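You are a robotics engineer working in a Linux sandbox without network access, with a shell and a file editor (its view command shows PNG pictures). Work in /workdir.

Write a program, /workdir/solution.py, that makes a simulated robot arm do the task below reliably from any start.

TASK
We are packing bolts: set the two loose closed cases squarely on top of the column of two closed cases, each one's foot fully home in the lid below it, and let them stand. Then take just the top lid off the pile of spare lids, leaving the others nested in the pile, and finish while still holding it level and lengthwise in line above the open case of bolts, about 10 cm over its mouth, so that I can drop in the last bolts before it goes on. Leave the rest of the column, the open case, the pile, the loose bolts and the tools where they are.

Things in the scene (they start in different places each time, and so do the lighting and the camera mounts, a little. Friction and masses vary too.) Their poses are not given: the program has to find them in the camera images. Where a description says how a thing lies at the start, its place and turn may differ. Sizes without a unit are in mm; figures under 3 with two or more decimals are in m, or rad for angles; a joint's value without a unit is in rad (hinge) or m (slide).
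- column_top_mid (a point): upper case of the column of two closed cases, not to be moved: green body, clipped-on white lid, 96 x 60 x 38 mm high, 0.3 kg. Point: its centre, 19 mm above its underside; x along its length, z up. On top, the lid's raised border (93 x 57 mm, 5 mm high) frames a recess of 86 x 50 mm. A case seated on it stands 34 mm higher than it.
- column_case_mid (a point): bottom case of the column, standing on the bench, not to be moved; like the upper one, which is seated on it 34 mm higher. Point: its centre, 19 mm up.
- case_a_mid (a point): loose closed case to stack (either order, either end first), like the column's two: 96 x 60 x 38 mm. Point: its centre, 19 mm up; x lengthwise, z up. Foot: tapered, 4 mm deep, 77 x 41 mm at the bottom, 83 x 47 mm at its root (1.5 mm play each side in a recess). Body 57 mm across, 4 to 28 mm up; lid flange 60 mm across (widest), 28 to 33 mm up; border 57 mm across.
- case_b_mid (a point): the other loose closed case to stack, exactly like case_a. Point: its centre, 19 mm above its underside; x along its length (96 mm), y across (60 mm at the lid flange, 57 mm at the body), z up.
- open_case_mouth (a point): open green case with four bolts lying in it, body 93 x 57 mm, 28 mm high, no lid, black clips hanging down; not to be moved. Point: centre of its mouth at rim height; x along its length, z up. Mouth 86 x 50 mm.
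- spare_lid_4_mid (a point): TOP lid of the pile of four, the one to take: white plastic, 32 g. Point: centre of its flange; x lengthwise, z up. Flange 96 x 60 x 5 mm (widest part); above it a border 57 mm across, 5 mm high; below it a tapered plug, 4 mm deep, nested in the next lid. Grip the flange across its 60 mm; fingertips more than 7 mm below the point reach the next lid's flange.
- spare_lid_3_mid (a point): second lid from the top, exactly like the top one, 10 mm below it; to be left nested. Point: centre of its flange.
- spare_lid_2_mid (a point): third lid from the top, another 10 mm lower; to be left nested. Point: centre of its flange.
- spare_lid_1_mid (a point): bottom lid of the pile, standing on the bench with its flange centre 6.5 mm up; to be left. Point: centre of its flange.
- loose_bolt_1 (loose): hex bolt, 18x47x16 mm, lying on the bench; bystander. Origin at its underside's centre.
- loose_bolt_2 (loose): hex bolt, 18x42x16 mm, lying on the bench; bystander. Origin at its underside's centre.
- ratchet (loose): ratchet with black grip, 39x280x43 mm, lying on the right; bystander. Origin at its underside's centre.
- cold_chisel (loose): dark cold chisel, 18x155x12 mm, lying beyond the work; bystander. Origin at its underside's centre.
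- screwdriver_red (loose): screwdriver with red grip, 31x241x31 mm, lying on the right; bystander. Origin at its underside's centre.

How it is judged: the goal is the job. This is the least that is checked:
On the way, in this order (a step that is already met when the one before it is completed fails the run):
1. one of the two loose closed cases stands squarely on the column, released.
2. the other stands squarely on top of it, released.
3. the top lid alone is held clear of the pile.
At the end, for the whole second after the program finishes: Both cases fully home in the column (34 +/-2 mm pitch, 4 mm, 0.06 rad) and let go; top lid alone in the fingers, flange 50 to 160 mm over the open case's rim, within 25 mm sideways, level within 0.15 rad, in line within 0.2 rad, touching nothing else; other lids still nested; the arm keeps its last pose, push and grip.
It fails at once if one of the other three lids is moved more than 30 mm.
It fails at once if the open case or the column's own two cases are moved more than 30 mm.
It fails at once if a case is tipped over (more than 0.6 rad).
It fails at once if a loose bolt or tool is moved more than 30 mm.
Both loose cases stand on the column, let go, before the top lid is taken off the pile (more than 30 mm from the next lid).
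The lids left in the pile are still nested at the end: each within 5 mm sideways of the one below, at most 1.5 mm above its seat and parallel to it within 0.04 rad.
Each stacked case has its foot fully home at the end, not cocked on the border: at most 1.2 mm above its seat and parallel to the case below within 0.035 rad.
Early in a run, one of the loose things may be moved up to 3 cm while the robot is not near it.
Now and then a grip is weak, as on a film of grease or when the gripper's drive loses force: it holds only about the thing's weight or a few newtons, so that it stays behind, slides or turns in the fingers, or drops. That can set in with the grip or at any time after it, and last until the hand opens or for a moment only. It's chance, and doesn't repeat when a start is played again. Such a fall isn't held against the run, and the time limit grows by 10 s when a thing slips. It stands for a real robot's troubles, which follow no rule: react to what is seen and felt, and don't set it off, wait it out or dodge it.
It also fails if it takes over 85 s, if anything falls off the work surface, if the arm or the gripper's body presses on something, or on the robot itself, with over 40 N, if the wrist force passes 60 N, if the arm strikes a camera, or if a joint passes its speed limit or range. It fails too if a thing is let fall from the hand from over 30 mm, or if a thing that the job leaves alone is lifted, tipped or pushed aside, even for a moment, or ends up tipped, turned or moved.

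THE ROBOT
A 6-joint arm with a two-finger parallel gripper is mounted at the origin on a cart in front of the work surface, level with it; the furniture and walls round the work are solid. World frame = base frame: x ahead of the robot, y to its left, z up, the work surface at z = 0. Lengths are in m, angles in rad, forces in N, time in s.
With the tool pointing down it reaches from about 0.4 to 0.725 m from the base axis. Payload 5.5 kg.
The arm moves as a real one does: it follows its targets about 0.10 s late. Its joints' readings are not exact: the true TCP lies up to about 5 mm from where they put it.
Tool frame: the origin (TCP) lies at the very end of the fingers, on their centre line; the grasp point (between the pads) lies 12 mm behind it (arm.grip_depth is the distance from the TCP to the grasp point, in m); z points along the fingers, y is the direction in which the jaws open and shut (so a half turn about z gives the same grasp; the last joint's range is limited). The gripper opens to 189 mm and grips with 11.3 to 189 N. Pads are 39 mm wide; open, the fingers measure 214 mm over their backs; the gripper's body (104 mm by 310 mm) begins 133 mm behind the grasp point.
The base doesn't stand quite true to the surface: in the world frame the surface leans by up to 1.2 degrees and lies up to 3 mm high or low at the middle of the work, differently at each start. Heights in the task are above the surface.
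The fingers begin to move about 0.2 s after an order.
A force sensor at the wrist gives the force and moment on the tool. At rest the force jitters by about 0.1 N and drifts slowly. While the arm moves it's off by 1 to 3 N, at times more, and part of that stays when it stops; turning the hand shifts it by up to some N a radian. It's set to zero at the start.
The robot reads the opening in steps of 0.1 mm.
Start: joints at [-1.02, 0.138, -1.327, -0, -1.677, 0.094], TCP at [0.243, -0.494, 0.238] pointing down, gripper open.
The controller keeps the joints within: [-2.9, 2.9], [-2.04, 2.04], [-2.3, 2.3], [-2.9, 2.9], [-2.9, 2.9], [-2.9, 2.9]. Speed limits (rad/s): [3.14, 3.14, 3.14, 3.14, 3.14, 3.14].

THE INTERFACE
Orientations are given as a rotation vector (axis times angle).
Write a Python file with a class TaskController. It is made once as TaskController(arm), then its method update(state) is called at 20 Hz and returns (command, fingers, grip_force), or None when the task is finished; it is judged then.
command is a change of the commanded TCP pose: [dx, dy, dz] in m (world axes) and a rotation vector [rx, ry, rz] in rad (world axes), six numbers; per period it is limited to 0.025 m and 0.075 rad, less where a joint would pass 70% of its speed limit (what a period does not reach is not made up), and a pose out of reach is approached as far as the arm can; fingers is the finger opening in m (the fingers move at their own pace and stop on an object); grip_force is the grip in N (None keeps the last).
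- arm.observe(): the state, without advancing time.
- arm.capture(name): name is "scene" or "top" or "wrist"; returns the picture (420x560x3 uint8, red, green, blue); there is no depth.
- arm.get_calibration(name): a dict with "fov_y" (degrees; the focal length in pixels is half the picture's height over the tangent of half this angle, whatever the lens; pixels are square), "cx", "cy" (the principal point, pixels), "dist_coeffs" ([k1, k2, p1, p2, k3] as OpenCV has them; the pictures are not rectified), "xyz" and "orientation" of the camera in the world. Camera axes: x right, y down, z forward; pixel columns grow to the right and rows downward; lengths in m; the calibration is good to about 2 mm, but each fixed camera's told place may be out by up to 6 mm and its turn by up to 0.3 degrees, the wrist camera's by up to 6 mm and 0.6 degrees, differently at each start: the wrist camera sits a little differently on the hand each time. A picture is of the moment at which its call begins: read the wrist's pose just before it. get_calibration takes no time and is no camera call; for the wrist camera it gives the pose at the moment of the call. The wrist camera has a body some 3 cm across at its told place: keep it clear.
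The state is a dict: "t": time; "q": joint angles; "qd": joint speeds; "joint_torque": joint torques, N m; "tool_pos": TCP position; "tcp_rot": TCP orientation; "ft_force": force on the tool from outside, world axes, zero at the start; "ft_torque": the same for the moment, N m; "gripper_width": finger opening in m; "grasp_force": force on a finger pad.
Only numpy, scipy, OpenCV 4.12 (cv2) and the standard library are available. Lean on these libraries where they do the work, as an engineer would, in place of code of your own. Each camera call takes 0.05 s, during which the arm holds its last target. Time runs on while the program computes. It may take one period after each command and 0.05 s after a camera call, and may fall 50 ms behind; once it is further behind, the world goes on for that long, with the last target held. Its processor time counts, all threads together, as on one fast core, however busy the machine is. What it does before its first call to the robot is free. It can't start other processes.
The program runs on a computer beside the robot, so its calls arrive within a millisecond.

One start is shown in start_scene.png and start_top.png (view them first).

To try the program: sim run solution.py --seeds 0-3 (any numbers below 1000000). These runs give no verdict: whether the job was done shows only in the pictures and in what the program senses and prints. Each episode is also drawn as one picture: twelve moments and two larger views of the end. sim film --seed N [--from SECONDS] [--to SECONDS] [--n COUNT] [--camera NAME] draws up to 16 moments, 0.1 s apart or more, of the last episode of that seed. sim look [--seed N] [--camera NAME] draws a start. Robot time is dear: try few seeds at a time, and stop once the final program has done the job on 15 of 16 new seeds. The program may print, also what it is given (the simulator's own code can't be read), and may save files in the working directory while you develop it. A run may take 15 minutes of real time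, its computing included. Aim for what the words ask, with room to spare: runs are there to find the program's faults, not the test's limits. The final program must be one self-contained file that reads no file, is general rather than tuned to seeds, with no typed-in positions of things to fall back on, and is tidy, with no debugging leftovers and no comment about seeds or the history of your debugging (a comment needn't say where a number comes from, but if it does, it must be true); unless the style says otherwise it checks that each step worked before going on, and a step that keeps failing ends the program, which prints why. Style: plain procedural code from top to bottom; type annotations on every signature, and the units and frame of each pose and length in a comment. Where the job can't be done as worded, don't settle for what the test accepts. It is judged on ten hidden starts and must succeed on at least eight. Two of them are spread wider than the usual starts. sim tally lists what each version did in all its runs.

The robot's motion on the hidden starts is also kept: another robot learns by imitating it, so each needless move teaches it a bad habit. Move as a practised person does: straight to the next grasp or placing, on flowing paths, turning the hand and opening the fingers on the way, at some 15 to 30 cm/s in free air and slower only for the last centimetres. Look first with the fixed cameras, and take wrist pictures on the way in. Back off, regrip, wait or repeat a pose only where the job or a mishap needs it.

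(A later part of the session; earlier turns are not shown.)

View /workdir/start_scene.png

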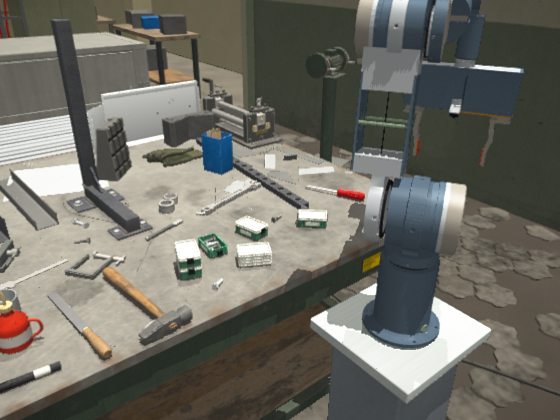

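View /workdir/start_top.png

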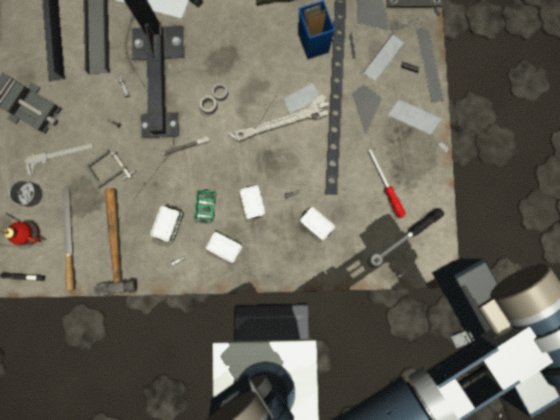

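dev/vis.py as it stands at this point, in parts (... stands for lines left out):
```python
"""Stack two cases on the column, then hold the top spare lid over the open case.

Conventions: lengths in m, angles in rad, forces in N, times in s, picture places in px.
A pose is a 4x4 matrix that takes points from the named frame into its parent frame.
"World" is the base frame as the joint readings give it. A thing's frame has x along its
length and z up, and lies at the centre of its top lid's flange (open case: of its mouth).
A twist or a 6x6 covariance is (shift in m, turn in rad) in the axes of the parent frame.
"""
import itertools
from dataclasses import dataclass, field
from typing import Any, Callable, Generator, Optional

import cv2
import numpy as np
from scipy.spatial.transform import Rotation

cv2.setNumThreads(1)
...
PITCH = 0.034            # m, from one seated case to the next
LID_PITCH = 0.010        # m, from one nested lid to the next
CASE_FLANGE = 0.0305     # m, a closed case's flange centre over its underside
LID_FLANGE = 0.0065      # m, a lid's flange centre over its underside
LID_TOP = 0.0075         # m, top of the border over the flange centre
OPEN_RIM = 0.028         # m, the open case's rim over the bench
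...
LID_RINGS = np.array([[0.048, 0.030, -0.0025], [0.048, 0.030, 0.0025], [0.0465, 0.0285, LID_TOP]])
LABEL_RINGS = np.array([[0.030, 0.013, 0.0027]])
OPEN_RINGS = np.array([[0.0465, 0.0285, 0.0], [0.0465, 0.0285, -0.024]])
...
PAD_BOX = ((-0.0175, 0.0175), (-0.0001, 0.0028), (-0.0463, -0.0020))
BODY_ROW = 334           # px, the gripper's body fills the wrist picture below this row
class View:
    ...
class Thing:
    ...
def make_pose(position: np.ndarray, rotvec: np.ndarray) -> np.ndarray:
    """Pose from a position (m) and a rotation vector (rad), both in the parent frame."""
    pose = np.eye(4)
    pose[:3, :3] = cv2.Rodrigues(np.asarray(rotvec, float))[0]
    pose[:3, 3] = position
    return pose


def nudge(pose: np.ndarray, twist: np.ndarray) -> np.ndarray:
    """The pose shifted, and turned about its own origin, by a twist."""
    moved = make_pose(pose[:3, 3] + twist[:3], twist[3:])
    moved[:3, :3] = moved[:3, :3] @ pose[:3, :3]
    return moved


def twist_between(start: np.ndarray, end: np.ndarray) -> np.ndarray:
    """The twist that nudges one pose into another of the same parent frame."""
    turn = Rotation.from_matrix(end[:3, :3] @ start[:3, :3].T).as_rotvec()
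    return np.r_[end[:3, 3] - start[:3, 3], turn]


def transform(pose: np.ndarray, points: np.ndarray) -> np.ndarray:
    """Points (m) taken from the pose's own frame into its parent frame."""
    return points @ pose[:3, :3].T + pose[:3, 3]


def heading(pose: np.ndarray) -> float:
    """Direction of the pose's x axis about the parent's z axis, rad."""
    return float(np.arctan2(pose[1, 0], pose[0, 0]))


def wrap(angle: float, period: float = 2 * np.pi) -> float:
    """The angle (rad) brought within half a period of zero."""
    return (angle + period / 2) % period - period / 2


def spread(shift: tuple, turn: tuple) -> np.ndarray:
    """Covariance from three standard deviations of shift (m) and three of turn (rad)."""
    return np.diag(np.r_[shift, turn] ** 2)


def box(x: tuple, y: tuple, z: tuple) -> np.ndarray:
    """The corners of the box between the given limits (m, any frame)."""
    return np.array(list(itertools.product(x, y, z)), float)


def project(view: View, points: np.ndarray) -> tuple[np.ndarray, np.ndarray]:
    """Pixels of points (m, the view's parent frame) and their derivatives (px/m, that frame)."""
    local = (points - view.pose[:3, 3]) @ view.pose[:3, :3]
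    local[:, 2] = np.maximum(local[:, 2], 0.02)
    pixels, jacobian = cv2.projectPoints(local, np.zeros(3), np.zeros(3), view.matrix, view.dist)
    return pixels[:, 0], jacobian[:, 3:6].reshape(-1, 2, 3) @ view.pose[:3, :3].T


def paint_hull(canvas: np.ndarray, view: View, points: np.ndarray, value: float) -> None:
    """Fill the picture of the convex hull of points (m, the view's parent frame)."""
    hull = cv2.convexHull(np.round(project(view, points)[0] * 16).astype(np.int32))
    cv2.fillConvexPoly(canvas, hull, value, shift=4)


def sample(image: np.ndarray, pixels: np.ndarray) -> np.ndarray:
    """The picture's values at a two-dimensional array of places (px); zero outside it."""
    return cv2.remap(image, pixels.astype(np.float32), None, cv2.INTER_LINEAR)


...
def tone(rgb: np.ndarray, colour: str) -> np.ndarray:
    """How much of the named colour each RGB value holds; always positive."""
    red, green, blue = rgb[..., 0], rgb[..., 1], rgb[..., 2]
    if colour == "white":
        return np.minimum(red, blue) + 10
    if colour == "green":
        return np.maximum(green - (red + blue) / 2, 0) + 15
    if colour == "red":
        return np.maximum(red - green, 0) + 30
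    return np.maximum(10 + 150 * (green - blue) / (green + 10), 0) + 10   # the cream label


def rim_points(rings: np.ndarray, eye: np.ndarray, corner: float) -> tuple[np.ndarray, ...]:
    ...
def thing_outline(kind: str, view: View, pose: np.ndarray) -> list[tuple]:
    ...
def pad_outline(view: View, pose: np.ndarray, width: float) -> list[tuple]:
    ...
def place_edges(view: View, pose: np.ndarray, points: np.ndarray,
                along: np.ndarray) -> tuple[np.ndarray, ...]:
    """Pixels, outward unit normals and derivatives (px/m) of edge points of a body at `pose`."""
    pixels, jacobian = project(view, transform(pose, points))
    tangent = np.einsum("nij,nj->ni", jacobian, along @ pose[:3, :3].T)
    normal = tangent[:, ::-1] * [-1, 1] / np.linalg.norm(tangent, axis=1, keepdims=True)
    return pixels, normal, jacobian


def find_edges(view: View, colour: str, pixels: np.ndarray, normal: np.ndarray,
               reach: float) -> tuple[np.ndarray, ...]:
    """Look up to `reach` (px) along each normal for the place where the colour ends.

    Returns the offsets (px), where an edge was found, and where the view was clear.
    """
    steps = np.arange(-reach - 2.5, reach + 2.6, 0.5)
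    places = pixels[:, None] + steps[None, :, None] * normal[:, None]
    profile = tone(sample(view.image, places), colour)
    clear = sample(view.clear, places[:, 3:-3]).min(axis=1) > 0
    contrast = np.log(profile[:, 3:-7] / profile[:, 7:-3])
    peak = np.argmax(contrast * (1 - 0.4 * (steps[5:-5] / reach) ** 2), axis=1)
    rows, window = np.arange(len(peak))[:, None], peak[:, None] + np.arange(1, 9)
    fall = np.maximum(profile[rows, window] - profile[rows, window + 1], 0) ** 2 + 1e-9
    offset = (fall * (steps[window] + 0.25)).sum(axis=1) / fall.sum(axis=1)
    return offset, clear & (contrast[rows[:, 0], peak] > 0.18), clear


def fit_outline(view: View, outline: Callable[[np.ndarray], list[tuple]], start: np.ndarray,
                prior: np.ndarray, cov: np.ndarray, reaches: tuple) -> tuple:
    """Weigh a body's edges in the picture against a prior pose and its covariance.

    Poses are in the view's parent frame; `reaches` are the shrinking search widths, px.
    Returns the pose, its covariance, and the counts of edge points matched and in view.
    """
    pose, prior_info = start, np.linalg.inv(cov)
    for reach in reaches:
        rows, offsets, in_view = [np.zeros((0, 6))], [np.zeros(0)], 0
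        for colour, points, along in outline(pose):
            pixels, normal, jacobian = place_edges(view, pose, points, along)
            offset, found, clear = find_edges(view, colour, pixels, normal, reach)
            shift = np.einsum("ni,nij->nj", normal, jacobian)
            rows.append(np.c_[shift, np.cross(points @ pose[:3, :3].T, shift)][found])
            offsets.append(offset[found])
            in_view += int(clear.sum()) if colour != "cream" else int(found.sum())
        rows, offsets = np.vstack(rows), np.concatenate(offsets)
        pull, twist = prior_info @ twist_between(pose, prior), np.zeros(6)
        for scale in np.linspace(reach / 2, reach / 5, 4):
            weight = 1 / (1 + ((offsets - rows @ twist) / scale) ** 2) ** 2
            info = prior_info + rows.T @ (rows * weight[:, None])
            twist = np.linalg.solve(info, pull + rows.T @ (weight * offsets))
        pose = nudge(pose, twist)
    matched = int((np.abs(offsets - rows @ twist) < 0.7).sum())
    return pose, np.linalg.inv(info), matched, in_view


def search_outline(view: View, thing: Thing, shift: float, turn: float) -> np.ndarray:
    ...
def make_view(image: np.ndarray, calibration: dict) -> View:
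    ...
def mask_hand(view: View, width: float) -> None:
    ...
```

```bash
cd /workdir; cat > solution.py <<'E'
"""Stack two cases on the column, then hold the top spare lid over the open case.

The fixed cameras find and name the things. The wrist camera, calibrated on the finger pads,
refines each one on the way in and watches the load. The wrist force finds the seat.

Lengths are in m, angles in rad, forces in N, times in s, places in a picture in px.
A pose is a 4x4 matrix that takes points from its own frame into its parent frame.
"World" is the base frame as the joint readings give it. A thing's frame has x along its
length and z up, and lies at the centre of its top lid's flange (open case: of its mouth).
A twist, or a 6x6 covariance, is (shift in m, turn in rad) in the axes of the parent frame.
"""
import itertools
from dataclasses import dataclass, field, replace
from typing import Any, Callable, Generator, Optional

import cv2
import numpy as np
from scipy.spatial.transform import Rotation

cv2.setNumThreads(1)

# ---------------------------------------------------------------- sizes and settings
PITCH = 0.034            # m, from one seated case to the next
LID_PITCH = 0.010        # m, from one nested lid to the next
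LID_TOP = 0.0075         # m, top of a lid's border over its flange centre
# m, height of each kind of thing's frame over its underside, at the start
LEVEL = {"case": 0.0305, "column": 0.0645, "pile": 0.0365, "lid": 0.0065, "open": 0.028}
# Rectangles round a thing as (half length, half width, height), m, in the thing's frame.
LID_RINGS = [(0.048, 0.030, -0.0025), (0.048, 0.030, 0.0025), (0.0465, 0.0285, LID_TOP)]
RINGS = {"case": LID_RINGS, "column": LID_RINGS, "lid": LID_RINGS,
         "pile": LID_RINGS + [(0.048, 0.030, -0.0325)],
         "open": [(0.0465, 0.0285, 0.0), (0.0465, 0.0285, -0.024)],
         "label": [(0.0312, 0.0132, 0.0027)]}
# A red finger pad, m, tool frame: x limits, y limits outward from the jaw's face, z limits.
PAD_BOX = ((-0.0175, 0.0175), (-0.0001, 0.0028), (-0.0463, -0.0020))
BODY_ROW = 334           # px, the gripper's body fills the wrist picture below this row

OPENING = 0.080          # m, between the fingers on the way to a grip and on letting go
SQUEEZE = 0.045          # m, opening ordered for a grip
CASE_DEPTH = 0.012       # m, fingertips below a case's flange centre
LID_DEPTH = 0.0025       # m, fingertips below the lid's flange centre
CASE_FORCE = 45.0        # N
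LID_FORCE = 25.0         # N
HOLD_HEIGHT = 0.10       # m, the lid's flange over the open case's rim at the end
SEAT_GAP = 0.009         # m over the seat, where the slow, felt descent begins
CLUTTER_TOP = 0.050      # m over the bench, clear of the bolts and tools
CLEARANCE = 0.022        # m, kept over a thing that the hand passes
MIN_RADIUS = 0.40        # m from the base axis, kept on the way
WRIST_RANGE = 2.72       # rad, range of the last joint that is used
TICK = 0.025             # s between the points of a path: half a control period
TRIES = 4                # attempts at a step before giving up

Steps = Generator[tuple, None, Any]   # yields one command for each control period


class Mishap(Exception):
    """A step went wrong and may be tried again."""


class JobFailed(Exception):
    """The job can't go on."""


@dataclass
class View:
    image: np.ndarray    # RGB picture
    pose: np.ndarray     # camera in the frame in which things are fitted (world or tool)
    matrix: np.ndarray   # camera matrix, px
    dist: np.ndarray     # lens distortion, as in OpenCV
    clear: np.ndarray    # 1 where the hand and its load don't block the view


@dataclass(eq=False)
class Thing:
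    kind: str            # a key of LEVEL
    pose: np.ndarray     # in the world; for the robot's load, in the tool frame
    cov: np.ndarray      # covariance of the pose
    level: float         # m, height of its frame over the bench
    flat: bool = True    # known to stand square to the bench at that level
    seen_from: Optional[np.ndarray] = None   # m, world: the TCP at the last wrist sighting


@dataclass
class Robot:
    arm: Any
    state: dict          # the latest readings
    target: np.ndarray   # commanded TCP pose, world
    fingers: float = OPENING       # m, commanded opening
    force: float = CASE_FORCE      # N, commanded grip
    wrist: Optional[View] = None   # the wrist camera, in the tool frame
    load: Optional[Thing] = None   # what the fingers hold, in the tool frame
    things: list = field(default_factory=list)   # what stands on the bench
    vacated: list = field(default_factory=list)  # the loose cases as they stood at first


# ---------------------------------------------------------------- geometry
def make_pose(position: Any, rotvec: Any = (0, 0, 0)) -> np.ndarray:
    """Pose from a position (m) and a rotation vector (rad), both in the parent frame."""
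    pose = np.eye(4)
    pose[:3, :3] = cv2.Rodrigues(np.asarray(rotvec, float))[0]
    pose[:3, 3] = position
    return pose


def nudge(pose: np.ndarray, twist: Any) -> np.ndarray:
    """The pose shifted, and turned about its own origin, by a twist."""
    moved = make_pose(pose[:3, 3] + twist[:3], twist[3:])
    moved[:3, :3] = moved[:3, :3] @ pose[:3, :3]
    return moved


def raised(pose: np.ndarray, height: float) -> np.ndarray:
    """The pose moved by `height` (m) along its parent's z axis."""
    return make_pose((0, 0, height)) @ pose


def twist_between(start: np.ndarray, end: np.ndarray) -> np.ndarray:
    """The twist that nudges one pose into another of the same parent frame."""
    turn = Rotation.from_matrix(end[:3, :3] @ start[:3, :3].T).as_rotvec()
    return np.r_[end[:3, 3] - start[:3, 3], turn]


def transform(pose: np.ndarray, points: np.ndarray) -> np.ndarray:
    """Points (m) taken from the pose's own frame into its parent frame."""
    return points @ pose[:3, :3].T + pose[:3, 3]


def heading(pose: np.ndarray) -> float:
    """Direction of the pose's x axis about the parent's z axis, rad."""
    return float(np.arctan2(pose[1, 0], pose[0, 0]))


def bearing(pose: np.ndarray) -> float:
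    """Direction of a world pose's origin about the base axis, rad."""
    return float(np.arctan2(pose[1, 3], pose[0, 3]))


def apart(one: np.ndarray, other: np.ndarray) -> float:
    """Sideways distance between two world poses, m."""
    return float(np.linalg.norm(one[:2, 3] - other[:2, 3]))


def wrap(angle: float, period: float = 2 * np.pi) -> float:
    """The angle (rad) brought within half a period of zero."""
    return (angle + period / 2) % period - period / 2


def end_for_end(pose: np.ndarray, direction: float) -> np.ndarray:
    """A thing's world pose or its half-turned twin, whichever heads nearer `direction` (rad)."""
    if abs(wrap(heading(pose) - direction)) < np.pi / 2:
        return pose
    return pose @ make_pose((0, 0, 0), (0, 0, np.pi))


def spread(shift: tuple, turn: tuple) -> np.ndarray:
    """Covariance from three standard deviations of shift (m) and three of turn (rad)."""
    return np.diag(np.r_[shift, turn] ** 2)


def box(x: tuple, y: tuple, z: tuple) -> np.ndarray:
    """The corners of the box between the given limits (m, any frame)."""
    return np.array(list(itertools.product(x, y, z)), float)


def hull_of(thing: Thing, margin: float = 0.0) -> np.ndarray:
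    """Corners (m, its parent frame) of the box round a thing, grown by `margin` (m)."""
    x, y = 0.048 + margin, 0.030 + margin
    return transform(thing.pose, box((-x, x), (-y, y), (-thing.level, LID_TOP)))


# ---------------------------------------------------------------- pictures
def take_view(arm: Any, camera: str) -> View:
    """A picture from the named camera, with its told calibration in the world frame."""
    told = arm.get_calibration(camera)
    image = arm.capture(camera)
    focal = image.shape[0] / 2 / np.tan(np.radians(told["fov_y"]) / 2)
    matrix = np.array([[focal, 0, told["cx"]], [0, focal, told["cy"]], [0, 0, 1]])
    return View(image.astype(np.float32), make_pose(told["xyz"], told["orientation"]), matrix,
                np.asarray(told["dist_coeffs"], float), np.ones(image.shape[:2], np.uint8))


def project(view: View, points: np.ndarray) -> tuple[np.ndarray, np.ndarray]:
    """Pixels of points (m, the view's parent frame) and their derivatives (px/m, that frame)."""
    local = (points - view.pose[:3, 3]) @ view.pose[:3, :3]
    local[:, 2] = np.maximum(local[:, 2], 0.02)
    pixels, jacobian = cv2.projectPoints(local, np.zeros(3), np.zeros(3), view.matrix, view.dist)
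    return pixels[:, 0], jacobian[:, 3:6].reshape(-1, 2, 3) @ view.pose[:3, :3].T


def paint_hull(canvas: np.ndarray, view: View, points: np.ndarray, value: float) -> None:
    """Fill the picture of the convex hull of points (m, the view's parent frame)."""
    hull = cv2.convexHull(np.round(project(view, points)[0] * 16).astype(np.int32))
    cv2.fillConvexPoly(canvas, hull, value, shift=4)


def sample(image: np.ndarray, pixels: np.ndarray) -> np.ndarray:
    """The picture's values at a two-dimensional array of places (px); zero outside it."""
    return cv2.remap(image, pixels.astype(np.float32), None, cv2.INTER_LINEAR)


def tone(rgb: np.ndarray, colour: str) -> np.ndarray:
    """How much of the named colour each RGB value holds; always positive."""
    red, green, blue = rgb[..., 0], rgb[..., 1], rgb[..., 2]
    if colour == "white":
        return np.minimum(red, blue) + 10
    if colour == "green":
        return np.maximum(green - (red + blue) / 2, 0) + 15
    if colour == "red":
        return np.maximum(red - green, 0) + 30
    return np.maximum(6 + 150 * (green - blue) / (green + 10), 0) + 6   # a lid's cream label


# ---------------------------------------------------------------- outline fitting
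def rim_points(shape: str, eye: np.ndarray, corner: float) -> tuple[np.ndarray, ...]:
    """Silhouette of RINGS[shape] seen from `eye` (m), short of the corners by `corner` (m).

    Returns points (m), the edge's directions, and the tangent of the angle at which each
    point's side faces the eye (negative: it faces away), all in the thing's frame.
    """
    rings, points, along, facing = np.array(RINGS[shape]), [], [], []
    for axis, sign in itertools.product((0, 1), (-1, 1)):
        slopes = (sign * eye[axis] - rings[:, axis]) / (eye[2] - rings[:, 2])
        ring = rings[np.argmin(slopes)]
        reach = ring[1 - axis] - corner
        side = np.zeros((int(2 * reach / 0.002), 3))
        side[:, axis], side[:, 2] = sign * ring[axis], ring[2]
        side[:, 1 - axis] = np.linspace(-reach, reach, len(side))
        points.append(side)
        along.append(np.tile((0, sign, 0) if axis == 0 else (-sign, 0, 0), (len(side), 1)))
        facing.append(np.full(len(side), slopes.min()))
    return np.vstack(points), np.vstack(along), np.concatenate(facing)


def thing_outline(kind: str, view: View, pose: np.ndarray) -> list[tuple]:
    """The edges of a thing at `pose` as (colour inside, points, directions, weights).

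    The pose is in the view's parent frame; points (m) and directions are in the thing's.
    """
    eye = transform(np.linalg.inv(pose), view.pose[:3, 3])
    points, along, facing = rim_points(kind, eye, 0.008)
    weight = np.ones(len(points))
    if kind in ("case", "column", "open"):     # black clips cover the middle of each end
        weight[(np.abs(points[:, 1]) < 0.012) & ((facing > -0.3) | (kind == "open"))] = 0
    if kind == "column":                       # at a grazing angle the next lid joins the edge
        weight[(facing > -0.02) & (facing < 0.17)] = 0
    if kind == "pile":                         # the near sides end at some lower lid
        weight[facing > -0.07] = 0.1
    used = weight > 0
    parts = [("green" if kind == "open" else "white", points[used], along[used], weight[used])]
    if kind != "open":
        points, along, _ = rim_points("label", eye, 0.004)
        parts.append(("cream", points, along, np.full(len(points), 0.6)))
    return parts


def pad_outline(view: View, pose: np.ndarray, width: float) -> list[tuple]:
    """Like thing_outline for the two pads, `width` (m) apart, of a tool frame at `pose`."""
    points, along = [], []
    for sign in (-1, 1):
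        corners = box(PAD_BOX[0], tuple(sign * (width / 2 + y) for y in PAD_BOX[1]), PAD_BOX[2])
        pixels = project(view, transform(pose, corners))[0].astype(np.float32)
        hull = corners[cv2.convexHull(pixels, clockwise=True, returnPoints=False)[:, 0]]
        for start, end in zip(hull, np.roll(hull, -1, axis=0)):
            if np.linalg.norm(end - start) > 0.02:
                points.append(np.linspace(start, end, 26)[3:-3])
                along.append(np.tile(end - start, (20, 1)))
    return [("red", np.vstack(points), np.vstack(along), np.full(20 * len(points), 3.0))]


def place_edges(view: View, pose: np.ndarray, points: np.ndarray,
                along: np.ndarray) -> tuple[np.ndarray, ...]:
    """Pixels, outward unit normals and derivatives (px/m) of edge points of a body at `pose`."""
    pixels, jacobian = project(view, transform(pose, points))
    tangent = np.einsum("nij,nj->ni", jacobian, along @ pose[:3, :3].T)
    normal = tangent[:, ::-1] * [-1, 1] / np.linalg.norm(tangent, axis=1, keepdims=True)
    return pixels, normal, jacobian


def find_edges(view: View, colour: str, pixels: np.ndarray, normal: np.ndarray,
               reach: float) -> tuple[np.ndarray, ...]:
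    """Look up to `reach` (px) along each normal for the place where the colour ends.

    Returns the offsets (px), where an edge was found, and where the view was clear.
    """
    steps = np.arange(-reach - 2.5, reach + 2.6, 0.5)
    places = pixels[:, None] + steps[None, :, None] * normal[:, None]
    aside = (normal[:, ::-1] * [1, -1])[:, None]
    profile = tone(sum(sample(view.image, places + k * aside) for k in (-1, 0, 1)) / 3, colour)
    clear = sample(view.clear, places[:, 3:-3]).min(axis=1) > 0
    contrast = np.log(profile[:, 3:-7] / profile[:, 7:-3])
    peak = np.argmax(contrast * (1 - 0.4 * (steps[5:-5] / reach) ** 2), axis=1)
    rows, window = np.arange(len(peak))[:, None], peak[:, None] + np.arange(1, 9)
    fall = np.maximum(profile[rows, window] - profile[rows, window + 1], 0) ** 2 + 1e-9
    offset = (fall * (steps[window] + 0.25)).sum(axis=1) / fall.sum(axis=1)
    return offset, clear & (contrast[rows[:, 0], peak] > 0.18), clear


def fit_outline(view: View, outline: Callable[[np.ndarray], list[tuple]], prior: np.ndarray,
                cov: np.ndarray, reaches: tuple) -> tuple[np.ndarray, np.ndarray, int, int]:
    """Weigh a body's edges in the picture against a prior pose and its covariance.

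    Poses are in the view's parent frame; `reaches` are the shrinking search widths, px.
    Returns the pose, its covariance, and the counts of edge points matched and in view.
    """
    pose, prior_info = prior, np.linalg.inv(cov)
    for reach in reaches:
        parts, in_view = [], 0
        for colour, points, along, weight in outline(pose):
            pixels, normal, jacobian = place_edges(view, pose, points, along)
            offset, found, clear = find_edges(view, colour, pixels, normal, reach)
            shift = np.einsum("ni,nij->nj", normal, jacobian)
            parts.append(np.c_[shift, np.cross(points @ pose[:3, :3].T, shift), offset, weight][found])
            in_view += int((found if colour == "cream" else clear).sum())   # glare hides a label
        table = np.vstack(parts)
        rows, offsets, weights = table[:, :6], table[:, 6], table[:, 7]
        pull, twist = prior_info @ twist_between(pose, prior), np.zeros(6)
        for scale in np.linspace(reach, reach / 3, 4):
            robust = 2 * weights / (1 + ((offsets - rows @ twist) / scale) ** 2) ** 2
            info = prior_info + rows.T @ (rows * robust[:, None])
            twist = np.linalg.solve(info, pull + rows.T @ (robust * offsets))
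        pose = nudge(pose, twist)
    matched = int((np.abs(offsets - rows @ twist) < 0.7).sum())
    return pose, np.linalg.inv(info), matched, in_view


def fit_thing(view: View, thing: Thing, reaches: tuple = (4, 3, 2)) -> tuple[Thing, int, float]:
    """The thing refitted to a view, the edge points matched, and their share of those in view."""
    pose, cov, matched, in_view = fit_outline(
        view, lambda at: thing_outline(thing.kind, view, at), thing.pose, thing.cov, reaches)
    return replace(thing, pose=pose, cov=cov), matched, matched / max(in_view, 1)


def search_outline(view: View, thing: Thing, shift: float, turn: float) -> np.ndarray:
    """The world pose within `shift` (m, sideways) and `turn` (rad) of the thing's that fits best."""
    colour, points, along, _ = thing_outline(thing.kind, view, thing.pose)[0]
    level = cv2.GaussianBlur(np.log(tone(view.image, colour)), (0, 0), 0.8)
    level[view.clear == 0] = np.nan
    level[[0, -1]] = level[:, [0, -1]] = np.nan
    span = np.arange(-shift, shift + 1e-6, 0.002)
    shifts = np.stack(np.meshgrid(span, span), axis=-1).reshape(-1, 2).astype(np.float32)
    best_score, best_pose = -np.inf, thing.pose
    for angle in np.linspace(-turn, turn, 2 * round(turn / 0.07) + 1):
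        pose = nudge(thing.pose, (0, 0, 0, 0, 0, angle))
        pixels, normal, jacobian = place_edges(view, pose, points[::3], along[::3])
        moves = shifts @ jacobian[:, :, :2].transpose(0, 2, 1).astype(np.float32)
        inside, outside = (sample(level, moves + (pixels + k * normal).astype(np.float32)[:, None])
                           for k in (-2, 2))
        score = np.nan_to_num(np.clip(inside - outside, -0.1, 0.4), nan=0.05).sum(axis=0)
        score -= 20 * np.linalg.norm(shifts, axis=1) + 2 * abs(angle)
        if score.max() > best_score:
            best_score = score.max()
            best_pose = nudge(pose, np.r_[shifts[score.argmax()], 0, 0, 0, 0])
    return best_pose


def doubt(thing: Thing) -> float:
    """Largest standard deviation of the thing's sideways place, m."""
    return float(np.sqrt(np.linalg.eigvalsh(thing.cov[:2, :2])[-1]))


def loose_cov(flat: bool) -> np.ndarray:
    """World covariance of a roughly located thing, standing square or perhaps not."""
    if flat:
        return spread((0.01, 0.01, 0.005), (0.012, 0.012, 0.1))
    return spread((0.01, 0.01, 0.012), (0.08, 0.08, 0.1))


# ---------------------------------------------------------------- finding the things
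def find_rectangles(view: View, colour: str, height: float, count: int) -> list[np.ndarray]:
    """World poses of the best case-sized patches of a colour within reach, at `height` (m)."""
    cell = 0.003   # m, side of a cell of the map of the bench
    xs, ys = np.arange(0.22, 0.86, cell), np.arange(-0.66, 0.66, cell)
    x, y = np.meshgrid(xs[1::4], ys[1::4], indexing="ij")
    pixels = project(view, np.c_[x.ravel(), y.ravel(), np.full(x.size, height)])[0]
    pixels = cv2.resize(pixels.reshape(*x.shape, 2), None, fx=4, fy=4)
    x, y = (cv2.resize(values, None, fx=4, fy=4) for values in (x, y))
    chart, clear = np.log(tone(sample(view.image, pixels), colour)), sample(view.clear, pixels) > 0
    if not clear.any():
        return []
    chart[~clear] = np.median(chart[clear])
    u, v = np.mgrid[-23:24, -23:24] * cell
    angles, scores = np.arange(18) * np.pi / 18, []
    for angle in angles:
        beyond = np.maximum(np.abs(u * np.cos(angle) + v * np.sin(angle)) - 0.047,
                            np.abs(v * np.cos(angle) - u * np.sin(angle)) - 0.029)
        inside, outside = (beyond > -0.014) & (beyond < -0.001), (beyond > 0.002) & (beyond < 0.012)
        scores.append(cv2.filter2D(chart, -1, inside / inside.sum() - outside / outside.sum()))
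    best = np.max(scores, axis=0)
    best[(np.hypot(x, y) < 0.33) | (np.hypot(x, y) > 0.80) | (x < 0.27) | ~clear] = -np.inf
    poses = []
    while len(poses) < count and best.max() > 0.08:
        at = np.unravel_index(best.argmax(), best.shape)
        angle = angles[np.argmax([score[at] for score in scores])]
        poses.append(make_pose((x[at], y[at], height), (0, 0, angle)))
        best[np.hypot(x - x[at], y - y[at]) < 0.06] = -np.inf
    return poses


def stand_at(view: View, pose: np.ndarray, kind: str) -> Thing:
    """A thing of this kind on the bench, on the view's line of sight to a world pose."""
    eye, ray = view.pose[:3, 3], pose[:3, 3] - view.pose[:3, 3]
    position = eye + ray * (LEVEL[kind] - eye[2]) / ray[2]
    return Thing(kind, make_pose(position, (0, 0, heading(pose))), loose_cov(True), LEVEL[kind])


def green_mismatch(scene: View, greenness: np.ndarray, things: list[Thing]) -> float:
    """How badly the green that these things would show matches the oblique picture."""
    drawn = np.zeros_like(greenness)
    for thing in sorted(things, key=lambda one: -apart(one.pose, scene.pose)):
        layers = {"open": [(-0.024, 0.0, 0.7)], "pile": [(-0.034, LID_TOP, 0.0)],
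                  "case": [(-0.0265, -0.0025, 0.8), (-0.0025, LID_TOP, 0.0)]}
        layers["column"] = [(a - PITCH, b - PITCH, c) for a, b, c in layers["case"]] + layers["case"]
        for low, high, green in layers[thing.kind]:
            corners = box((-0.046, 0.046), (-0.028, 0.028), (low, high))
            paint_hull(drawn, scene, transform(thing.pose, corners), green)
    drawn = cv2.GaussianBlur(drawn, (0, 0), 1.5)
    return float(cv2.matchTemplate(greenness, drawn[7:-7, 7:-7], cv2.TM_SQDIFF).min())


def survey(arm: Any) -> list[Thing]:
    """The column, the pile, the open case and the two loose cases, from the fixed cameras."""
    top, scene = take_view(arm, "top"), take_view(arm, "scene")
    found = []
    for pose in find_rectangles(top, "white", 0.04, 6):
        thing, matched, _ = fit_thing(top, stand_at(top, pose, "lid"), (2, 2, 2))
        found.append((matched, thing.pose))
    lids = [pose for matched, pose in sorted(found, key=lambda one: -one[0])[:4] if matched > 45]
    greens = find_rectangles(top, "green", 0.02, 1)
    if len(lids) < 4 or not greens:
        raise Mishap("the top camera doesn't show four white lids and the open case")
    open_case = replace(fit_thing(top, stand_at(top, greens[0], "open"), (2, 2))[0], cov=loose_cov(True))

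    # The oblique camera tells the lids apart by the green beneath each: none, one band or two.
    corners = np.vstack([hull_of(stand_at(top, pose, "column")) for pose in lids + greens])
    pixels = project(scene, corners)[0]
    low = np.maximum(pixels.min(axis=0) - 12, 0).astype(int)
    high = (pixels.max(axis=0) + 12).astype(int)
    crop = scene.image[low[1]:high[1], low[0]:high[0]]
    scene.matrix[:2, 2] -= low
    excess = (crop[..., 1] - np.maximum(crop[..., 0], crop[..., 2])) / (crop[..., 1] + 15)
    greenness = cv2.GaussianBlur(np.clip((excess - 0.04) / 0.12, 0, 1), (0, 0), 1.5)
    layouts = [[open_case] + [stand_at(top, pose, kind) for pose, kind in zip(lids, kinds)]
               for kinds in sorted(set(itertools.permutations(("column", "pile", "case", "case"))))]
    return min(layouts, key=lambda things: green_mismatch(scene, greenness, things))


def bench_reading(thing: Thing) -> tuple[np.ndarray, ...]:
    """What a thing says of the bench, as (height in m, slope along world x, along world y).

    Returns that reading, its covariance, and its derivatives by the bench plane (height at
    the base axis and the two slopes) and by a twist of the thing.
    """
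    by_plane = np.array([[1, *thing.pose[:2, 3]], [0, 1, 0], [0, 0, 1]])
    by_twist = np.eye(6)[[2, 4, 3]] * [[1], [-1], [1]]
    reading = np.r_[thing.pose[2, 3] - thing.level, -thing.pose[:2, 2]]
    cov = by_twist @ thing.cov @ by_twist.T + np.diag([0.0007, 0.004, 0.004]) ** 2
    return reading, cov, by_plane, by_twist


def bench_plane(robot: Robot) -> np.ndarray:
    """The bench in the world, from the things seen so far: height at the base axis (m), slopes."""
    info, pull = np.diag([0.008, 0.012, 0.012]) ** 2, np.zeros(3)
    info = np.linalg.inv(info)
    for thing in robot.things + robot.vacated:
        if thing.flat and thing.seen_from is not None and thing.kind != "open":
            reading, cov, by_plane, _ = bench_reading(thing)
            info += by_plane.T @ np.linalg.solve(cov, by_plane)
            pull += by_plane.T @ np.linalg.solve(cov, reading)
    return np.linalg.solve(info, pull)


def best_pose(robot: Robot, thing: Thing) -> np.ndarray:
    """The thing's world pose, improved by knowing that it stands on the bench."""
    if not thing.flat:
        return thing.pose
    reading, cov, by_plane, by_twist = bench_reading(thing)
    surprise = by_plane @ bench_plane(robot) - reading
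    return nudge(thing.pose, thing.cov @ by_twist.T @ np.linalg.solve(cov, surprise))


# ---------------------------------------------------------------- the wrist camera
def tcp_pose(state: dict) -> np.ndarray:
    """The measured TCP pose, world."""
    return make_pose(state["tool_pos"], state["tcp_rot"])


def calibrate_wrist(robot: Robot) -> None:
    """Find the wrist camera's pose in the tool frame from where it sees the finger pads."""
    state = robot.arm.observe()
    view = take_view(robot.arm, "wrist")
    view.pose = np.linalg.inv(tcp_pose(state)) @ view.pose
    lever = np.eye(6)   # the mount's error turns about the camera, not about the TCP
    lever[:3, 3:] = np.cross(view.pose[:3, 3], np.eye(3)).T
    cov = lever @ spread((0.0035,) * 3, (0.006,) * 3) @ lever.T
    tool, _, matched, in_view = fit_outline(
        view, lambda at: pad_outline(view, at, state["gripper_width"]), np.eye(4), cov,
        (14, 10, 6, 3, 2, 2))
    if matched < 0.6 * in_view:
        raise Mishap("the wrist camera doesn't show the finger pads")
    robot.wrist = replace(view, pose=np.linalg.inv(tool) @ view.pose)


def world_view(robot: Robot, state: dict) -> View:
    """The wrist camera in the world at these readings, with the hand and its load masked."""
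    view, half = robot.wrist, state["gripper_width"] / 2
    clear = np.ones_like(view.clear)
    clear[BODY_ROW:] = 0
    for sign in (-1, 1):
        # m, tool frame: thickness and z limits of a fingertip, its shank and its carriage
        for thickness, z in ((0.015, (-0.05, 0.001)), (0.025, (-0.125, -0.05)), (0.12, (-0.15, -0.117))):
            y = (sign * (half - 0.001), sign * (half + thickness))
            paint_hull(clear, view, box((-0.021, 0.021), y, z), 0)
    if robot.load is not None:
        paint_hull(clear, view, hull_of(robot.load, 0.002), 0)
    return replace(view, pose=tcp_pose(state) @ view.pose, clear=clear)


def share_in_view(view: View, thing: Thing) -> float:
    """The share of the thing's outline that a world view shows."""
    points = thing_outline(thing.kind, view, thing.pose)[0][1]
    return float(sample(view.clear, project(view, transform(thing.pose, points))[0][None]).mean())


def sight(view: View, thing: Thing, tcp: np.ndarray) -> None:
    """Update a standing thing from a world wrist view taken with the TCP at `tcp` (m, world)."""
    if thing.seen_from is not None:
        drift = 0.0002 + 0.005 * np.linalg.norm(tcp - thing.seen_from)   # m, joint readings' error
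        cov = thing.cov + spread((drift,) * 3, (drift * 3,) * 3)
        fitted, matched, share = fit_thing(view, replace(thing, cov=cov))
        if matched >= 25 and share > 0.55:
            thing.pose, thing.cov, thing.seen_from = fitted.pose, fitted.cov, tcp
            return
    start = replace(thing, pose=search_outline(view, thing, 0.042, 0.28), cov=loose_cov(thing.flat))
    fitted, matched, share = fit_thing(view, start, (5, 3, 2, 2))
    if matched >= 40 and share > 0.55 and doubt(fitted) < 0.003:
        thing.pose, thing.cov, thing.seen_from = fitted.pose, fitted.cov, tcp


def grip_cov(slide: float, turn: float) -> np.ndarray:
    """Tool-frame covariance of a load free to slide (m) and turn (rad) between the pads."""
    return spread((slide, 0.0003, slide), (0.004, turn, 0.003))


def watch_load(robot: Robot) -> None:
    """Update the load's pose in the tool frame from the latest wrist picture."""
    load = robot.load
    steady, matched, share = fit_thing(robot.wrist, replace(load, cov=load.cov + grip_cov(0.0001, 0.001)), (2, 2))
    moved, matched_moved, share_moved = fit_thing(
        robot.wrist, replace(load, cov=grip_cov(0.006, 0.1)), (10, 6, 3, 2))
    if share_moved > 0.6 and matched_moved > 1.15 * matched + 5:
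        print(f"{robot.state['t']:.1f} s: the {load.kind} has moved in the fingers")
        robot.load = moved
    elif share > 0.5:
        robot.load = steady


def look(robot: Robot, thing: Optional[Thing]) -> View:
    """Take a wrist picture, update the load and the given thing, and return the world view."""
    state = robot.arm.observe()
    robot.wrist.image = robot.arm.capture("wrist").astype(np.float32)
    if robot.load is not None:
        watch_load(robot)
    view = world_view(robot, state)
    if thing is not None and share_in_view(view, thing) > 0.3:
        sight(view, thing, state["tool_pos"])
    return view


# ---------------------------------------------------------------- motion
def command(robot: Robot, pose: np.ndarray) -> Steps:
    """Spend one control period moving the commanded TCP towards a world pose."""
    twist = twist_between(robot.target, pose)
    twist[:3] /= max(1, np.linalg.norm(twist[:3]) / 0.0245)
    twist[3:] /= max(1, np.linalg.norm(twist[3:]) / 0.07)
    robot.target = nudge(robot.target, twist)
    yield twist, robot.fingers, robot.force
    if robot.load is not None and robot.state["gripper_width"] < 0.053:
        raise Mishap(f"the {robot.load.kind} slipped out of the fingers")


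def wait_until(robot: Robot, done: Callable[[], bool], limit: float) -> Steps:
    """Hold the commanded pose until `done()`, for `limit` (s) at most; returns `done()`."""
    end = robot.state["t"] + limit
    while not done() and robot.state["t"] < end:
        yield from command(robot, robot.target)
    return done()


def lag(robot: Robot) -> float:
    """Distance from the measured to the commanded TCP, m."""
    return float(np.linalg.norm(robot.state["tool_pos"] - robot.target[:3, 3]))


def ramp(distance: float, speed: float, accel: float, ticks: int = 0) -> np.ndarray:
    """Progress from 0 to 1, tick by tick, of a smooth move that takes `ticks` at least.

    The distance is in m or rad; the top speed and mean acceleration in that per s and s^2.
    """
    distance = max(abs(distance), 1e-4)
    speed = min(speed, np.sqrt(distance * accel))
    duration = distance / speed + speed / accel
    phase = np.linspace(0, 1, max(int(duration / TICK) + 2, ticks, 3))
    blend = np.minimum(np.minimum(phase, 1 - phase) * duration * accel / speed, 1)
    progress = np.cumsum(np.sin(np.pi / 2 * blend) ** 2)
    return progress / progress[-1]


def delayed(progress: np.ndarray, start: int, ticks: int) -> np.ndarray:
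    """A ramp that begins at tick `start`, on a time line of `ticks` ticks."""
    return progress[np.clip(np.arange(ticks) - start, 0, len(progress) - 1)]


def plan_path(robot: Robot, goal: np.ndarray, turn: float) -> list[np.ndarray]:
    """World TCP poses, one a tick, from the commanded pose to `goal`, turning by `turn` (rad).

    The rise, the traverse and the descent overlap as far as the things below allow.
    """
    start = robot.target
    length = apart(start, goal)
    spin = ramp(turn, 1.0, 2.5)
    across = ramp(length, 0.28, 0.55, int(1.1 * len(spin)))
    spin = delayed(ramp(turn, 1.0, 2.5, int(0.8 * len(across))), 0, len(across))
    track = start[:2, 3] + across[:, None] * (goal[:2, 3] - start[:2, 3])
    bow = max(0, min(MIN_RADIUS, *np.hypot(*track[[0, -1]].T)) - np.hypot(*track.T).min())
    track *= (1 + bow * np.sin(np.pi * across) / np.hypot(*track.T))[:, None]

    floor = np.full(len(track), CLUTTER_TOP)   # m, world: lowest TCP height along the track
    for thing in robot.things:
        near = np.linalg.norm(track - thing.pose[:2, 3], axis=1) < 0.13
        floor[near] = np.maximum(floor[near], thing.pose[2, 3] + LID_TOP + CLEARANCE)
    if robot.load is not None:
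        floor += hull_of(robot.load)[:, 2].max()
    swept = length * across + 0.055 * abs(turn) * spin   # m, at the corners of the hand
    floor[(swept < 0.005) | (swept > swept[-1] - 0.003)] = -np.inf

    cruise = max(floor.max() + 0.004, goal[2, 3])
    rise, drop = cruise - start[2, 3], cruise - goal[2, 3]
    first = ramp(rise, 0.22, 0.6, len(across) if rise < 0 else 0)
    last = ramp(drop, 0.20, 0.45)
    begin = 0
    while np.any(start[2, 3] + rise * delayed(first, -begin, len(track)) < floor - 1e-6):
        begin += 1
    level = start[2, 3] + rise * delayed(first, -begin, len(track))
    sink = max(len(track) - len(last), len(first) - begin if rise > 0 else -begin)
    while np.any(level - drop * delayed(last, sink, len(track)) < floor - 1e-6):
        sink += 1

    ticks = max(len(first), begin + len(track), begin + sink + len(last))
    height = start[2, 3] + rise * delayed(first, 0, ticks) - drop * delayed(last, begin + sink, ticks)
    tilt = twist_between(start, nudge(goal, (0, 0, 0, 0, 0, -turn)))[3:]
    places = np.c_[delayed(track, begin, ticks), height] - start[:3, 3]
    return [nudge(nudge(start, np.r_[0, 0, 0, part * tilt]), np.r_[place, 0, 0, part * turn])
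            for place, part in zip(places, delayed(spin, begin, ticks))]


def hand_heading(robot: Robot) -> float:
    """The commanded heading of the hand (rad, world), counted on from the last joint's zero."""
    nominal = robot.state["q"][0] - robot.state["q"][5]
    return nominal + wrap(heading(robot.target) - nominal)


def glide(robot: Robot, goal: Callable[[], np.ndarray], direction: float,
          watched: Optional[Thing] = None, entry: float = 0.0) -> Steps:
    """Move to the world TCP pose `goal()`, heading about `direction` (rad, as hand_heading).

    Wrist pictures on the way keep the load and the watched thing, and so the goal, up to date.
    The last `entry` (m) of the descent is made only once that thing has been located.
    """
    planned = goal()
    turn = direction + wrap(heading(planned) - direction) - hand_heading(robot)
    path = plan_path(robot, planned, turn)
    gate = max([i for i, pose in enumerate(path) if pose[2, 3] >= planned[2, 3] + entry], default=0)
    wanted, easing, applied = np.zeros(6), np.zeros(6), np.zeros(6)   # twists from plan to goal
    index, stalled, pictured = 0, 0, robot.state["t"] - 0.2
    calm, shoot = robot.state["ft_force"], False
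    while index < len(path) - 1 or np.linalg.norm((wanted - applied) * [1, 1, 1, .05, .05, .05]) > 0.0003:
        stride = 2
        if shoot:
            look(robot, watched)
            wanted, pictured, stride = twist_between(planned, goal()), robot.state["t"], 3
        age = robot.state["t"] - pictured
        shoot = robot.load is not None and age > 0.55
        if (watched is not None and age > 0.2 and index <= gate
                and apart(robot.target, watched.pose) < 0.25):
            shoot |= share_in_view(world_view(robot, robot.state), watched) > 0.35
        index = min(index + stride + shoot, len(path) - 1)   # a picture holds the arm two ticks
        if entry > 0 and index > gate and (
                watched.seen_from is None or np.linalg.norm((wanted - applied)[:2]) > 0.004):
            index, stalled = gate, stalled + 1
            if stalled > 20:
                raise Mishap(f"the wrist camera doesn't find the {watched.kind}")
        easing += 0.45 * (wanted - easing)
        applied += 0.45 * (easing - applied)
        yield from command(robot, nudge(path[index], applied))
        if np.linalg.norm(robot.state["ft_force"] - calm) > 18:
            yield from command(robot, raised(tcp_pose(robot.state), 0.008))
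            raise Mishap("the hand met something on its way")
        calm = 0.85 * calm + 0.15 * robot.state["ft_force"]
    yield from command(robot, nudge(path[-1], wanted))


def feel_down(robot: Robot, seat: np.ndarray, overrun: float) -> Steps:
    """Lower the load until it is borne, to `overrun` (m) below the world TCP pose `seat` at most.

    Returns the height over `seat` (m) at which it came to rest.
    """
    forces = []
    while robot.target[2, 3] > seat[2, 3] - overrun:
        forces.append(robot.state["ft_force"][2])
        gap = robot.state["tool_pos"][2] - seat[2, 3]
        if len(forces) > 2 and forces[-1] - np.median(forces[-8:-1]) > 3.0:
            yield from command(robot, raised(seat, gap - 0.0005))
            return gap
        ahead = robot.target[2, 3] - seat[2, 3]
        astray = np.linalg.norm(robot.state["tool_pos"][:2] - seat[:2, 3]) > 0.001
        speed = 0.003 if astray and ahead < 0.006 else np.clip(5 * ahead, 0.009, 0.03)   # m/s
        yield from command(robot, raised(seat, ahead - 2 * TICK * speed))
    raise Mishap(f"the {robot.load.kind} met no support")


def ease_up(robot: Robot, height: float) -> Steps:
    """Rise by `height` (m), slowly at first, so that joint friction doesn't swing the hand."""
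    start, risen, speed = robot.target, 0.0, 0.006   # speed in m/s
    while robot.state["tool_pos"][2] < start[2, 3] + height and risen < 3 * height:
        risen += 2 * TICK * speed
        if robot.state["tool_pos"][2] > start[2, 3] + 0.0015:
            speed = min(speed + 0.006, 0.03)
        yield from command(robot, raised(start, risen))


def plan_headings(robot: Robot, stops: list[Thing]) -> tuple[float, list[float]]:
    """The cost and the hand's headings (rad, as hand_heading) of the best way through the stops."""
    options = []
    for thing in stops:
        centred = bearing(thing.pose) + robot.state["q"][0] - bearing(tcp_pose(robot.state))
        nearest = centred + wrap(heading(thing.pose) - centred, np.pi)
        options.append([nearest + k * np.pi for k in (-1, 0, 1)
                        if abs(nearest + k * np.pi - centred) < WRIST_RANGE])
    legs = np.diff([robot.target[:2, 3]] + [thing.pose[:2, 3] for thing in stops], axis=0)
    lengths = np.linalg.norm(legs, axis=1) + 1e-6
    unseen = [i for i, thing in enumerate(stops) if thing.kind == "column" and thing.seen_from is None]
    plans = []
    for headings in itertools.product(*options):
        turns = np.abs(np.diff((hand_heading(robot), *headings)))
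        cost = np.maximum(lengths / 0.28, turns).sum() + 0.5 * turns.sum()
        for i in unseen[:1]:   # the load hides the column unless the camera's side leads
            lead = legs[i] @ (np.cos(headings[i]), np.sin(headings[i])) / lengths[i]
            cost += 15 * max(0.0, 0.1 - lead)
        plans.append((cost, list(headings)))
    return min(plans)


# ---------------------------------------------------------------- the steps of the job
def held_at(depth: float) -> np.ndarray:
    """Tool-frame pose of a load whose flange centre lies `depth` (m) behind the fingertips."""
    return make_pose((0, 0, -depth), (np.pi, 0, 0))


def hand_for(robot: Robot, pose: np.ndarray, direction: float) -> np.ndarray:
    """World TCP pose, heading about `direction` (rad), that brings the load to a world pose."""
    return end_for_end(pose, direction) @ np.linalg.inv(robot.load.pose)


def let_go(robot: Robot) -> Steps:
    """Open the fingers and wait until they are clear of the load."""
    robot.load, robot.fingers = None, OPENING
    if not (yield from wait_until(robot, lambda: robot.state["gripper_width"] > OPENING - 0.012, 1.5)):
        raise JobFailed("the fingers don't open")


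def pick(robot: Robot, thing: Thing, direction: float) -> Steps:
    """Go to a case or a lid and grip it by its flange, heading about `direction` (rad)."""
    kind = "case" if thing.kind == "case" else "lid"
    depth, robot.force = (CASE_DEPTH, CASE_FORCE) if kind == "case" else (LID_DEPTH, LID_FORCE)
    robot.fingers = OPENING
    yield from glide(robot, lambda: end_for_end(best_pose(robot, thing), direction)
                     @ np.linalg.inv(held_at(depth)), direction, thing, depth + LID_TOP + 0.010)
    yield from wait_until(robot, lambda: lag(robot) < (0.005 if kind == "case" else 0.002), 0.6)
    robot.fingers = SQUEEZE
    yield from wait_until(robot, lambda: robot.state["grasp_force"] > 0.5 * robot.force, 0.8)
    if not 0.055 < robot.state["gripper_width"] < 0.063:
        raise Mishap(f"the fingers didn't close on the {kind}'s flange")
    in_hand = np.linalg.inv(tcp_pose(robot.state)) @ end_for_end(best_pose(robot, thing), direction)
    pose = nudge(held_at(-in_hand[2, 3]), (in_hand[0, 3], 0, 0, 0, 0, 0))
    robot.load = Thing(kind, pose, grip_cov(0.001, 0.01), LEVEL[kind])


def seat_on(robot: Robot, column: Thing) -> np.ndarray:
    """World pose of a case seated on the column."""
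    return best_pose(robot, column) @ make_pose((0, 0, PITCH))


def stack(robot: Robot, column: Thing, direction: float) -> Steps:
    """Carry the held case to the column, heading about `direction` (rad), and seat it."""
    def above() -> np.ndarray:
        return raised(hand_for(robot, seat_on(robot, column), direction), SEAT_GAP)

    for _ in range(TRIES):
        yield from glide(robot, above, direction, column)
        if column.seen_from is not None and doubt(column) < 0.001:
            gap = yield from feel_down(robot, raised(above(), -SEAT_GAP), 0.008)
            if gap < 0.003:
                return
            print(f"{robot.state['t']:.1f} s: the case stopped {1000 * gap:.1f} mm short of its seat")
            yield from ease_up(robot, 0.005)
            column.seen_from = None
        back = raised(above() @ make_pose((-0.11, 0, 0)), 0.02)   # the column comes into view
        yield from glide(robot, lambda: back, direction, column)
    raise JobFailed("the case doesn't go home in the column")


def confirm_stacked(robot: Robot, column: Thing) -> bool:
    """Look at the released case; if it sits home, make it the top of the column."""
    seat = seat_on(robot, column)
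    top = Thing("column", seat, spread((0.004, 0.004, 0.004), (0.025, 0.025, 0.05)), column.level + PITCH)
    top, matched, share = fit_thing(look(robot, None), top, (6, 4, 2, 2))
    error = twist_between(seat, top.pose)
    if (matched < 40 or share < 0.5 or np.linalg.norm(error[:2]) > 0.004 or abs(error[2]) > 0.0022
            or np.linalg.norm(error[3:5]) > 0.04 or abs(error[5]) > 0.07):
        return False
    column.pose, column.cov, column.level = top.pose, top.cov, top.level
    column.seen_from = robot.state["tool_pos"]
    return True


def run_job(robot: Robot) -> Steps:
    """The whole job."""
    robot.things = survey(robot.arm)
    calibrate_wrist(robot)
    column, pile, open_case = (next(thing for thing in robot.things if thing.kind == kind)
                               for kind in ("column", "pile", "open"))
    cases = [thing for thing in robot.things if thing.kind == "case"]
    stops = min(([one, column, other, column, pile, open_case] for one, other in (cases, cases[::-1])),
                key=lambda order: plan_headings(robot, order)[0])
    for i in (0, 2):
        case = stops[i]
        yield from pick(robot, case, plan_headings(robot, stops[i:])[1][0])
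        robot.things.remove(case)
        robot.vacated.append(case)
        yield from stack(robot, column, plan_headings(robot, stops[i + 1:])[1][0])
        yield from let_go(robot)
        if not confirm_stacked(robot, column):
            raise JobFailed("not home")
    yield from pick(robot, pile, plan_headings(robot, stops[4:])[1][0])
    yield from ease_up(robot, 0.005)
    direction = plan_headings(robot, stops[5:])[1][0]
    yield from glide(robot, lambda: hand_for(robot, raised(best_pose(robot, open_case), HOLD_HEIGHT), direction), direction, open_case)
    yield from wait_until(robot, lambda: lag(robot) < 0.002, 0.6)
    look(robot, None)


class TaskController:
    """Runs the job one control period at a time."""

    def __init__(self, arm: Any) -> None:
        state = arm.observe()
        self.robot = Robot(arm, state, tcp_pose(state))
        self.steps = run_job(self.robot)

    def update(self, state: dict) -> Optional[tuple]:
        self.robot.state = state
        try:
            return next(self.steps, None)
        except (JobFailed, Mishap) as reason:
            print(f"{state['t']:.1f} s: stopped: {reason}")
            return None
E
cat > dev/tail.py <<'E'

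# ================= development logging =================
import pickle as _pk, time as _tm
np.set_printoptions(precision=1,suppress=True,linewidth=200)
_L={'ticks':[],'pics':[],'ev':[]}; _R=[None]
def _show(p): return np.r_[p[:3,3]*1e3, np.degrees([p[0,2],p[1,2],heading(p)])]
def _ev(*a,loud=False):
    s='%.2f '%_R[0].state['t']+' '.join(str(x) for x in a); _L['ev'].append(s)
    if loud: print(s)
class _Arm:
    def __init__(s,a): s.a=a; s.observe=a.observe; s.get_calibration=a.get_calibration
    def capture(s,n):
        st=s.a.observe(); c=s.a.get_calibration(n); im=s.a.capture(n); _L['pics'].append((n,st,c,im)); return im
_sight=sight
def sight(view,thing,tcp):
    _sight(view,thing,tcp); _ev('pic',len(_L['pics'])-1,'sight',thing.kind,thing.seen_from is tcp,_show(thing.pose),'doubt %.2f'%(doubt(thing)*1e3),'best',_show(best_pose(_R[0],thing)),'rel',(view.pose[:3,:3].T@(thing.pose[:3,3]-view.pose[:3,3])*1e3).round())
_ft=fit_thing
def fit_thing(view,thing,reaches=(4,3,2)):
    r=_ft(view,thing,reaches); _ev('      fit',thing.kind,reaches,r[1],'%.2f'%r[2],_show(r[0].pose)); return r
_fd=feel_down
def feel_down(robot,seat,o):
    g=yield from _fd(robot,seat,o); _ev('GAP %.2f'%(g*1e3),'lat',(robot.state['tool_pos']-seat[:3,3])[:2]*1e3,'load',_show(robot.load.pose),loud=True); return g
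_cs=confirm_stacked
def confirm_stacked(robot,column,*a):
    s=seat_on(robot,column); r=_cs(robot,column,*a); _ev('CONFIRM',r,twist_between(s,column.pose)*[1e3,1e3,1e3,57,57,57],loud=True); return r
_pick=pick
def pick(robot,thing,d):
    r=yield from _pick(robot,thing,d); _ev('GRIP',thing.kind,_show(thing.pose),'best z %.1f'%(best_pose(robot,thing)[2,3]*1e3),'w %.1f'%(robot.state['gripper_width']*1e3),loud=True); return r
_gm=green_mismatch; _G=[]
def green_mismatch(*a):
    r=_gm(*a); _G.append(r); return r
_TC=TaskController
class TaskController(_TC):
    def __init__(s,arm):
        super().__init__(_Arm(arm)); _R[0]=s.robot
    def update(s,st):
        t=_tm.process_time(); r=super().update(st); ro=s.robot
        _L['ticks'].append((st,ro.target.copy(),ro.fingers,_tm.process_time()-t))
        if r is None:
            _ev('END load',None if ro.load is None else _show(ro.load.pose),'classes',np.sort(_G)[:2],'open seen',[x.seen_from is not None for x in ro.things if x.kind=='open'],loud=True)
            _L['mount']=ro.wrist.pose if ro.wrist else None
            name='/workdir/dev/log_%d.pkl'%int(_tm.time()*1000%1e9); _pk.dump(_L,open(name,'wb')); print(name)
        return r
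E
cat > dev/go.sh <<'E'
cd /workdir; cat solution.py dev/tail.py $2 > dev/run.py; sim run dev/run.py --seeds $1
E
cat > dev/t3.py <<'E'
import sys; sys.path.insert(0,'.')
import solution as S, pickle,glob,time,numpy as np
np.set_printoptions(precision=3,suppress=True,linewidth=200)
class A:
    def __init__(s,d): s.d=d
    def get_calibration(s,n): return s.d[n][1]
    def capture(s,n): return s.d[n][0]
    def observe(s): return s.d['st']
gm=S.green_mismatch; G=[]
def g2(*a): r=gm(*a); G.append(r); return r
S.green_mismatch=g2
ft=S.fit_thing
def f2(*a): r=ft(*a); print(r[1],end=' '); return r
S.fit_thing=f2
for f in sorted(glob.glob('dev/p_*')):
    a=A(pickle.load(open(f,'rb'))); G.clear(); t=time.time(); th=S.survey(a); print(time.time()-t,np.sort(G))
    for x in th: print(x.kind,x.pose[:3,3],S.heading(x.pose))
    r=S.Robot(a,a.observe(),S.tcp_pose(a.observe())); S.calibrate_wrist(r); print(r.wrist.pose[:3,3]); r.things=th
    t=time.time(); print(S.plan_headings(r,th),time.time()-t)
    t=time.time(); p=S.plan_path(r,th[1].pose@S.held_at(.01),1.0); print(len(p),time.time()-t)
E
python3 dev/t3.py
```

```text
122 71 123 62 124 62 92 0.24254488945007324 [125.573 235.126 245.318 290.674 297.984 400.226 421.075 430.211 441.192 464.878 472.927 496.947]
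open [0.464 0.136 0.03 ] 3.041290008009031
case [ 0.572 -0.347  0.03 ] 0.8895657042144349
pile [0.46  0.304 0.036] 1.372284145555743
case [0.577 0.305 0.03 ] 2.71827789893922
column [ 0.648 -0.08   0.065] 2.6505988525125557
[ 0.093  0.016 -0.243]
(np.float64(11.881311692550874), [np.float64(-0.10030264558076252), np.float64(0.8895657042144349), np.float64(1.372284145555743), np.float64(-0.423314754650573), np.float64(-0.4909938010772379)]) 0.0006854534149169922
85 0.0042226314544677734
117 124 62 124 124 43 92 0.22590422630310059 [201.402 318.519 328.313 375.387 399.36  445.075 449.761 451.081 490.438 502.581 522.227 526.554]
open [0.538 0.034 0.032] 1.9524329180901687
pile [ 0.68  -0.019  0.036] 2.5433440603933217
case [0.572 0.183 0.03 ] 1.905939002739918
case [0.405 0.253 0.03 ] 1.3288775381259197
column [ 0.536 -0.112  0.065] 1.6803671220802834
[ 0.093  0.023 -0.243]
(np.float64(6.717432911865836), [np.float64(-1.1891597354996244), np.float64(-0.5982485931964716), np.float64(-1.2356536508498754), np.float64(-1.8127151154638732), np.float64(-1.4612255315095097)]) 0.0005781650543212891
125 0.005698204040527344
```

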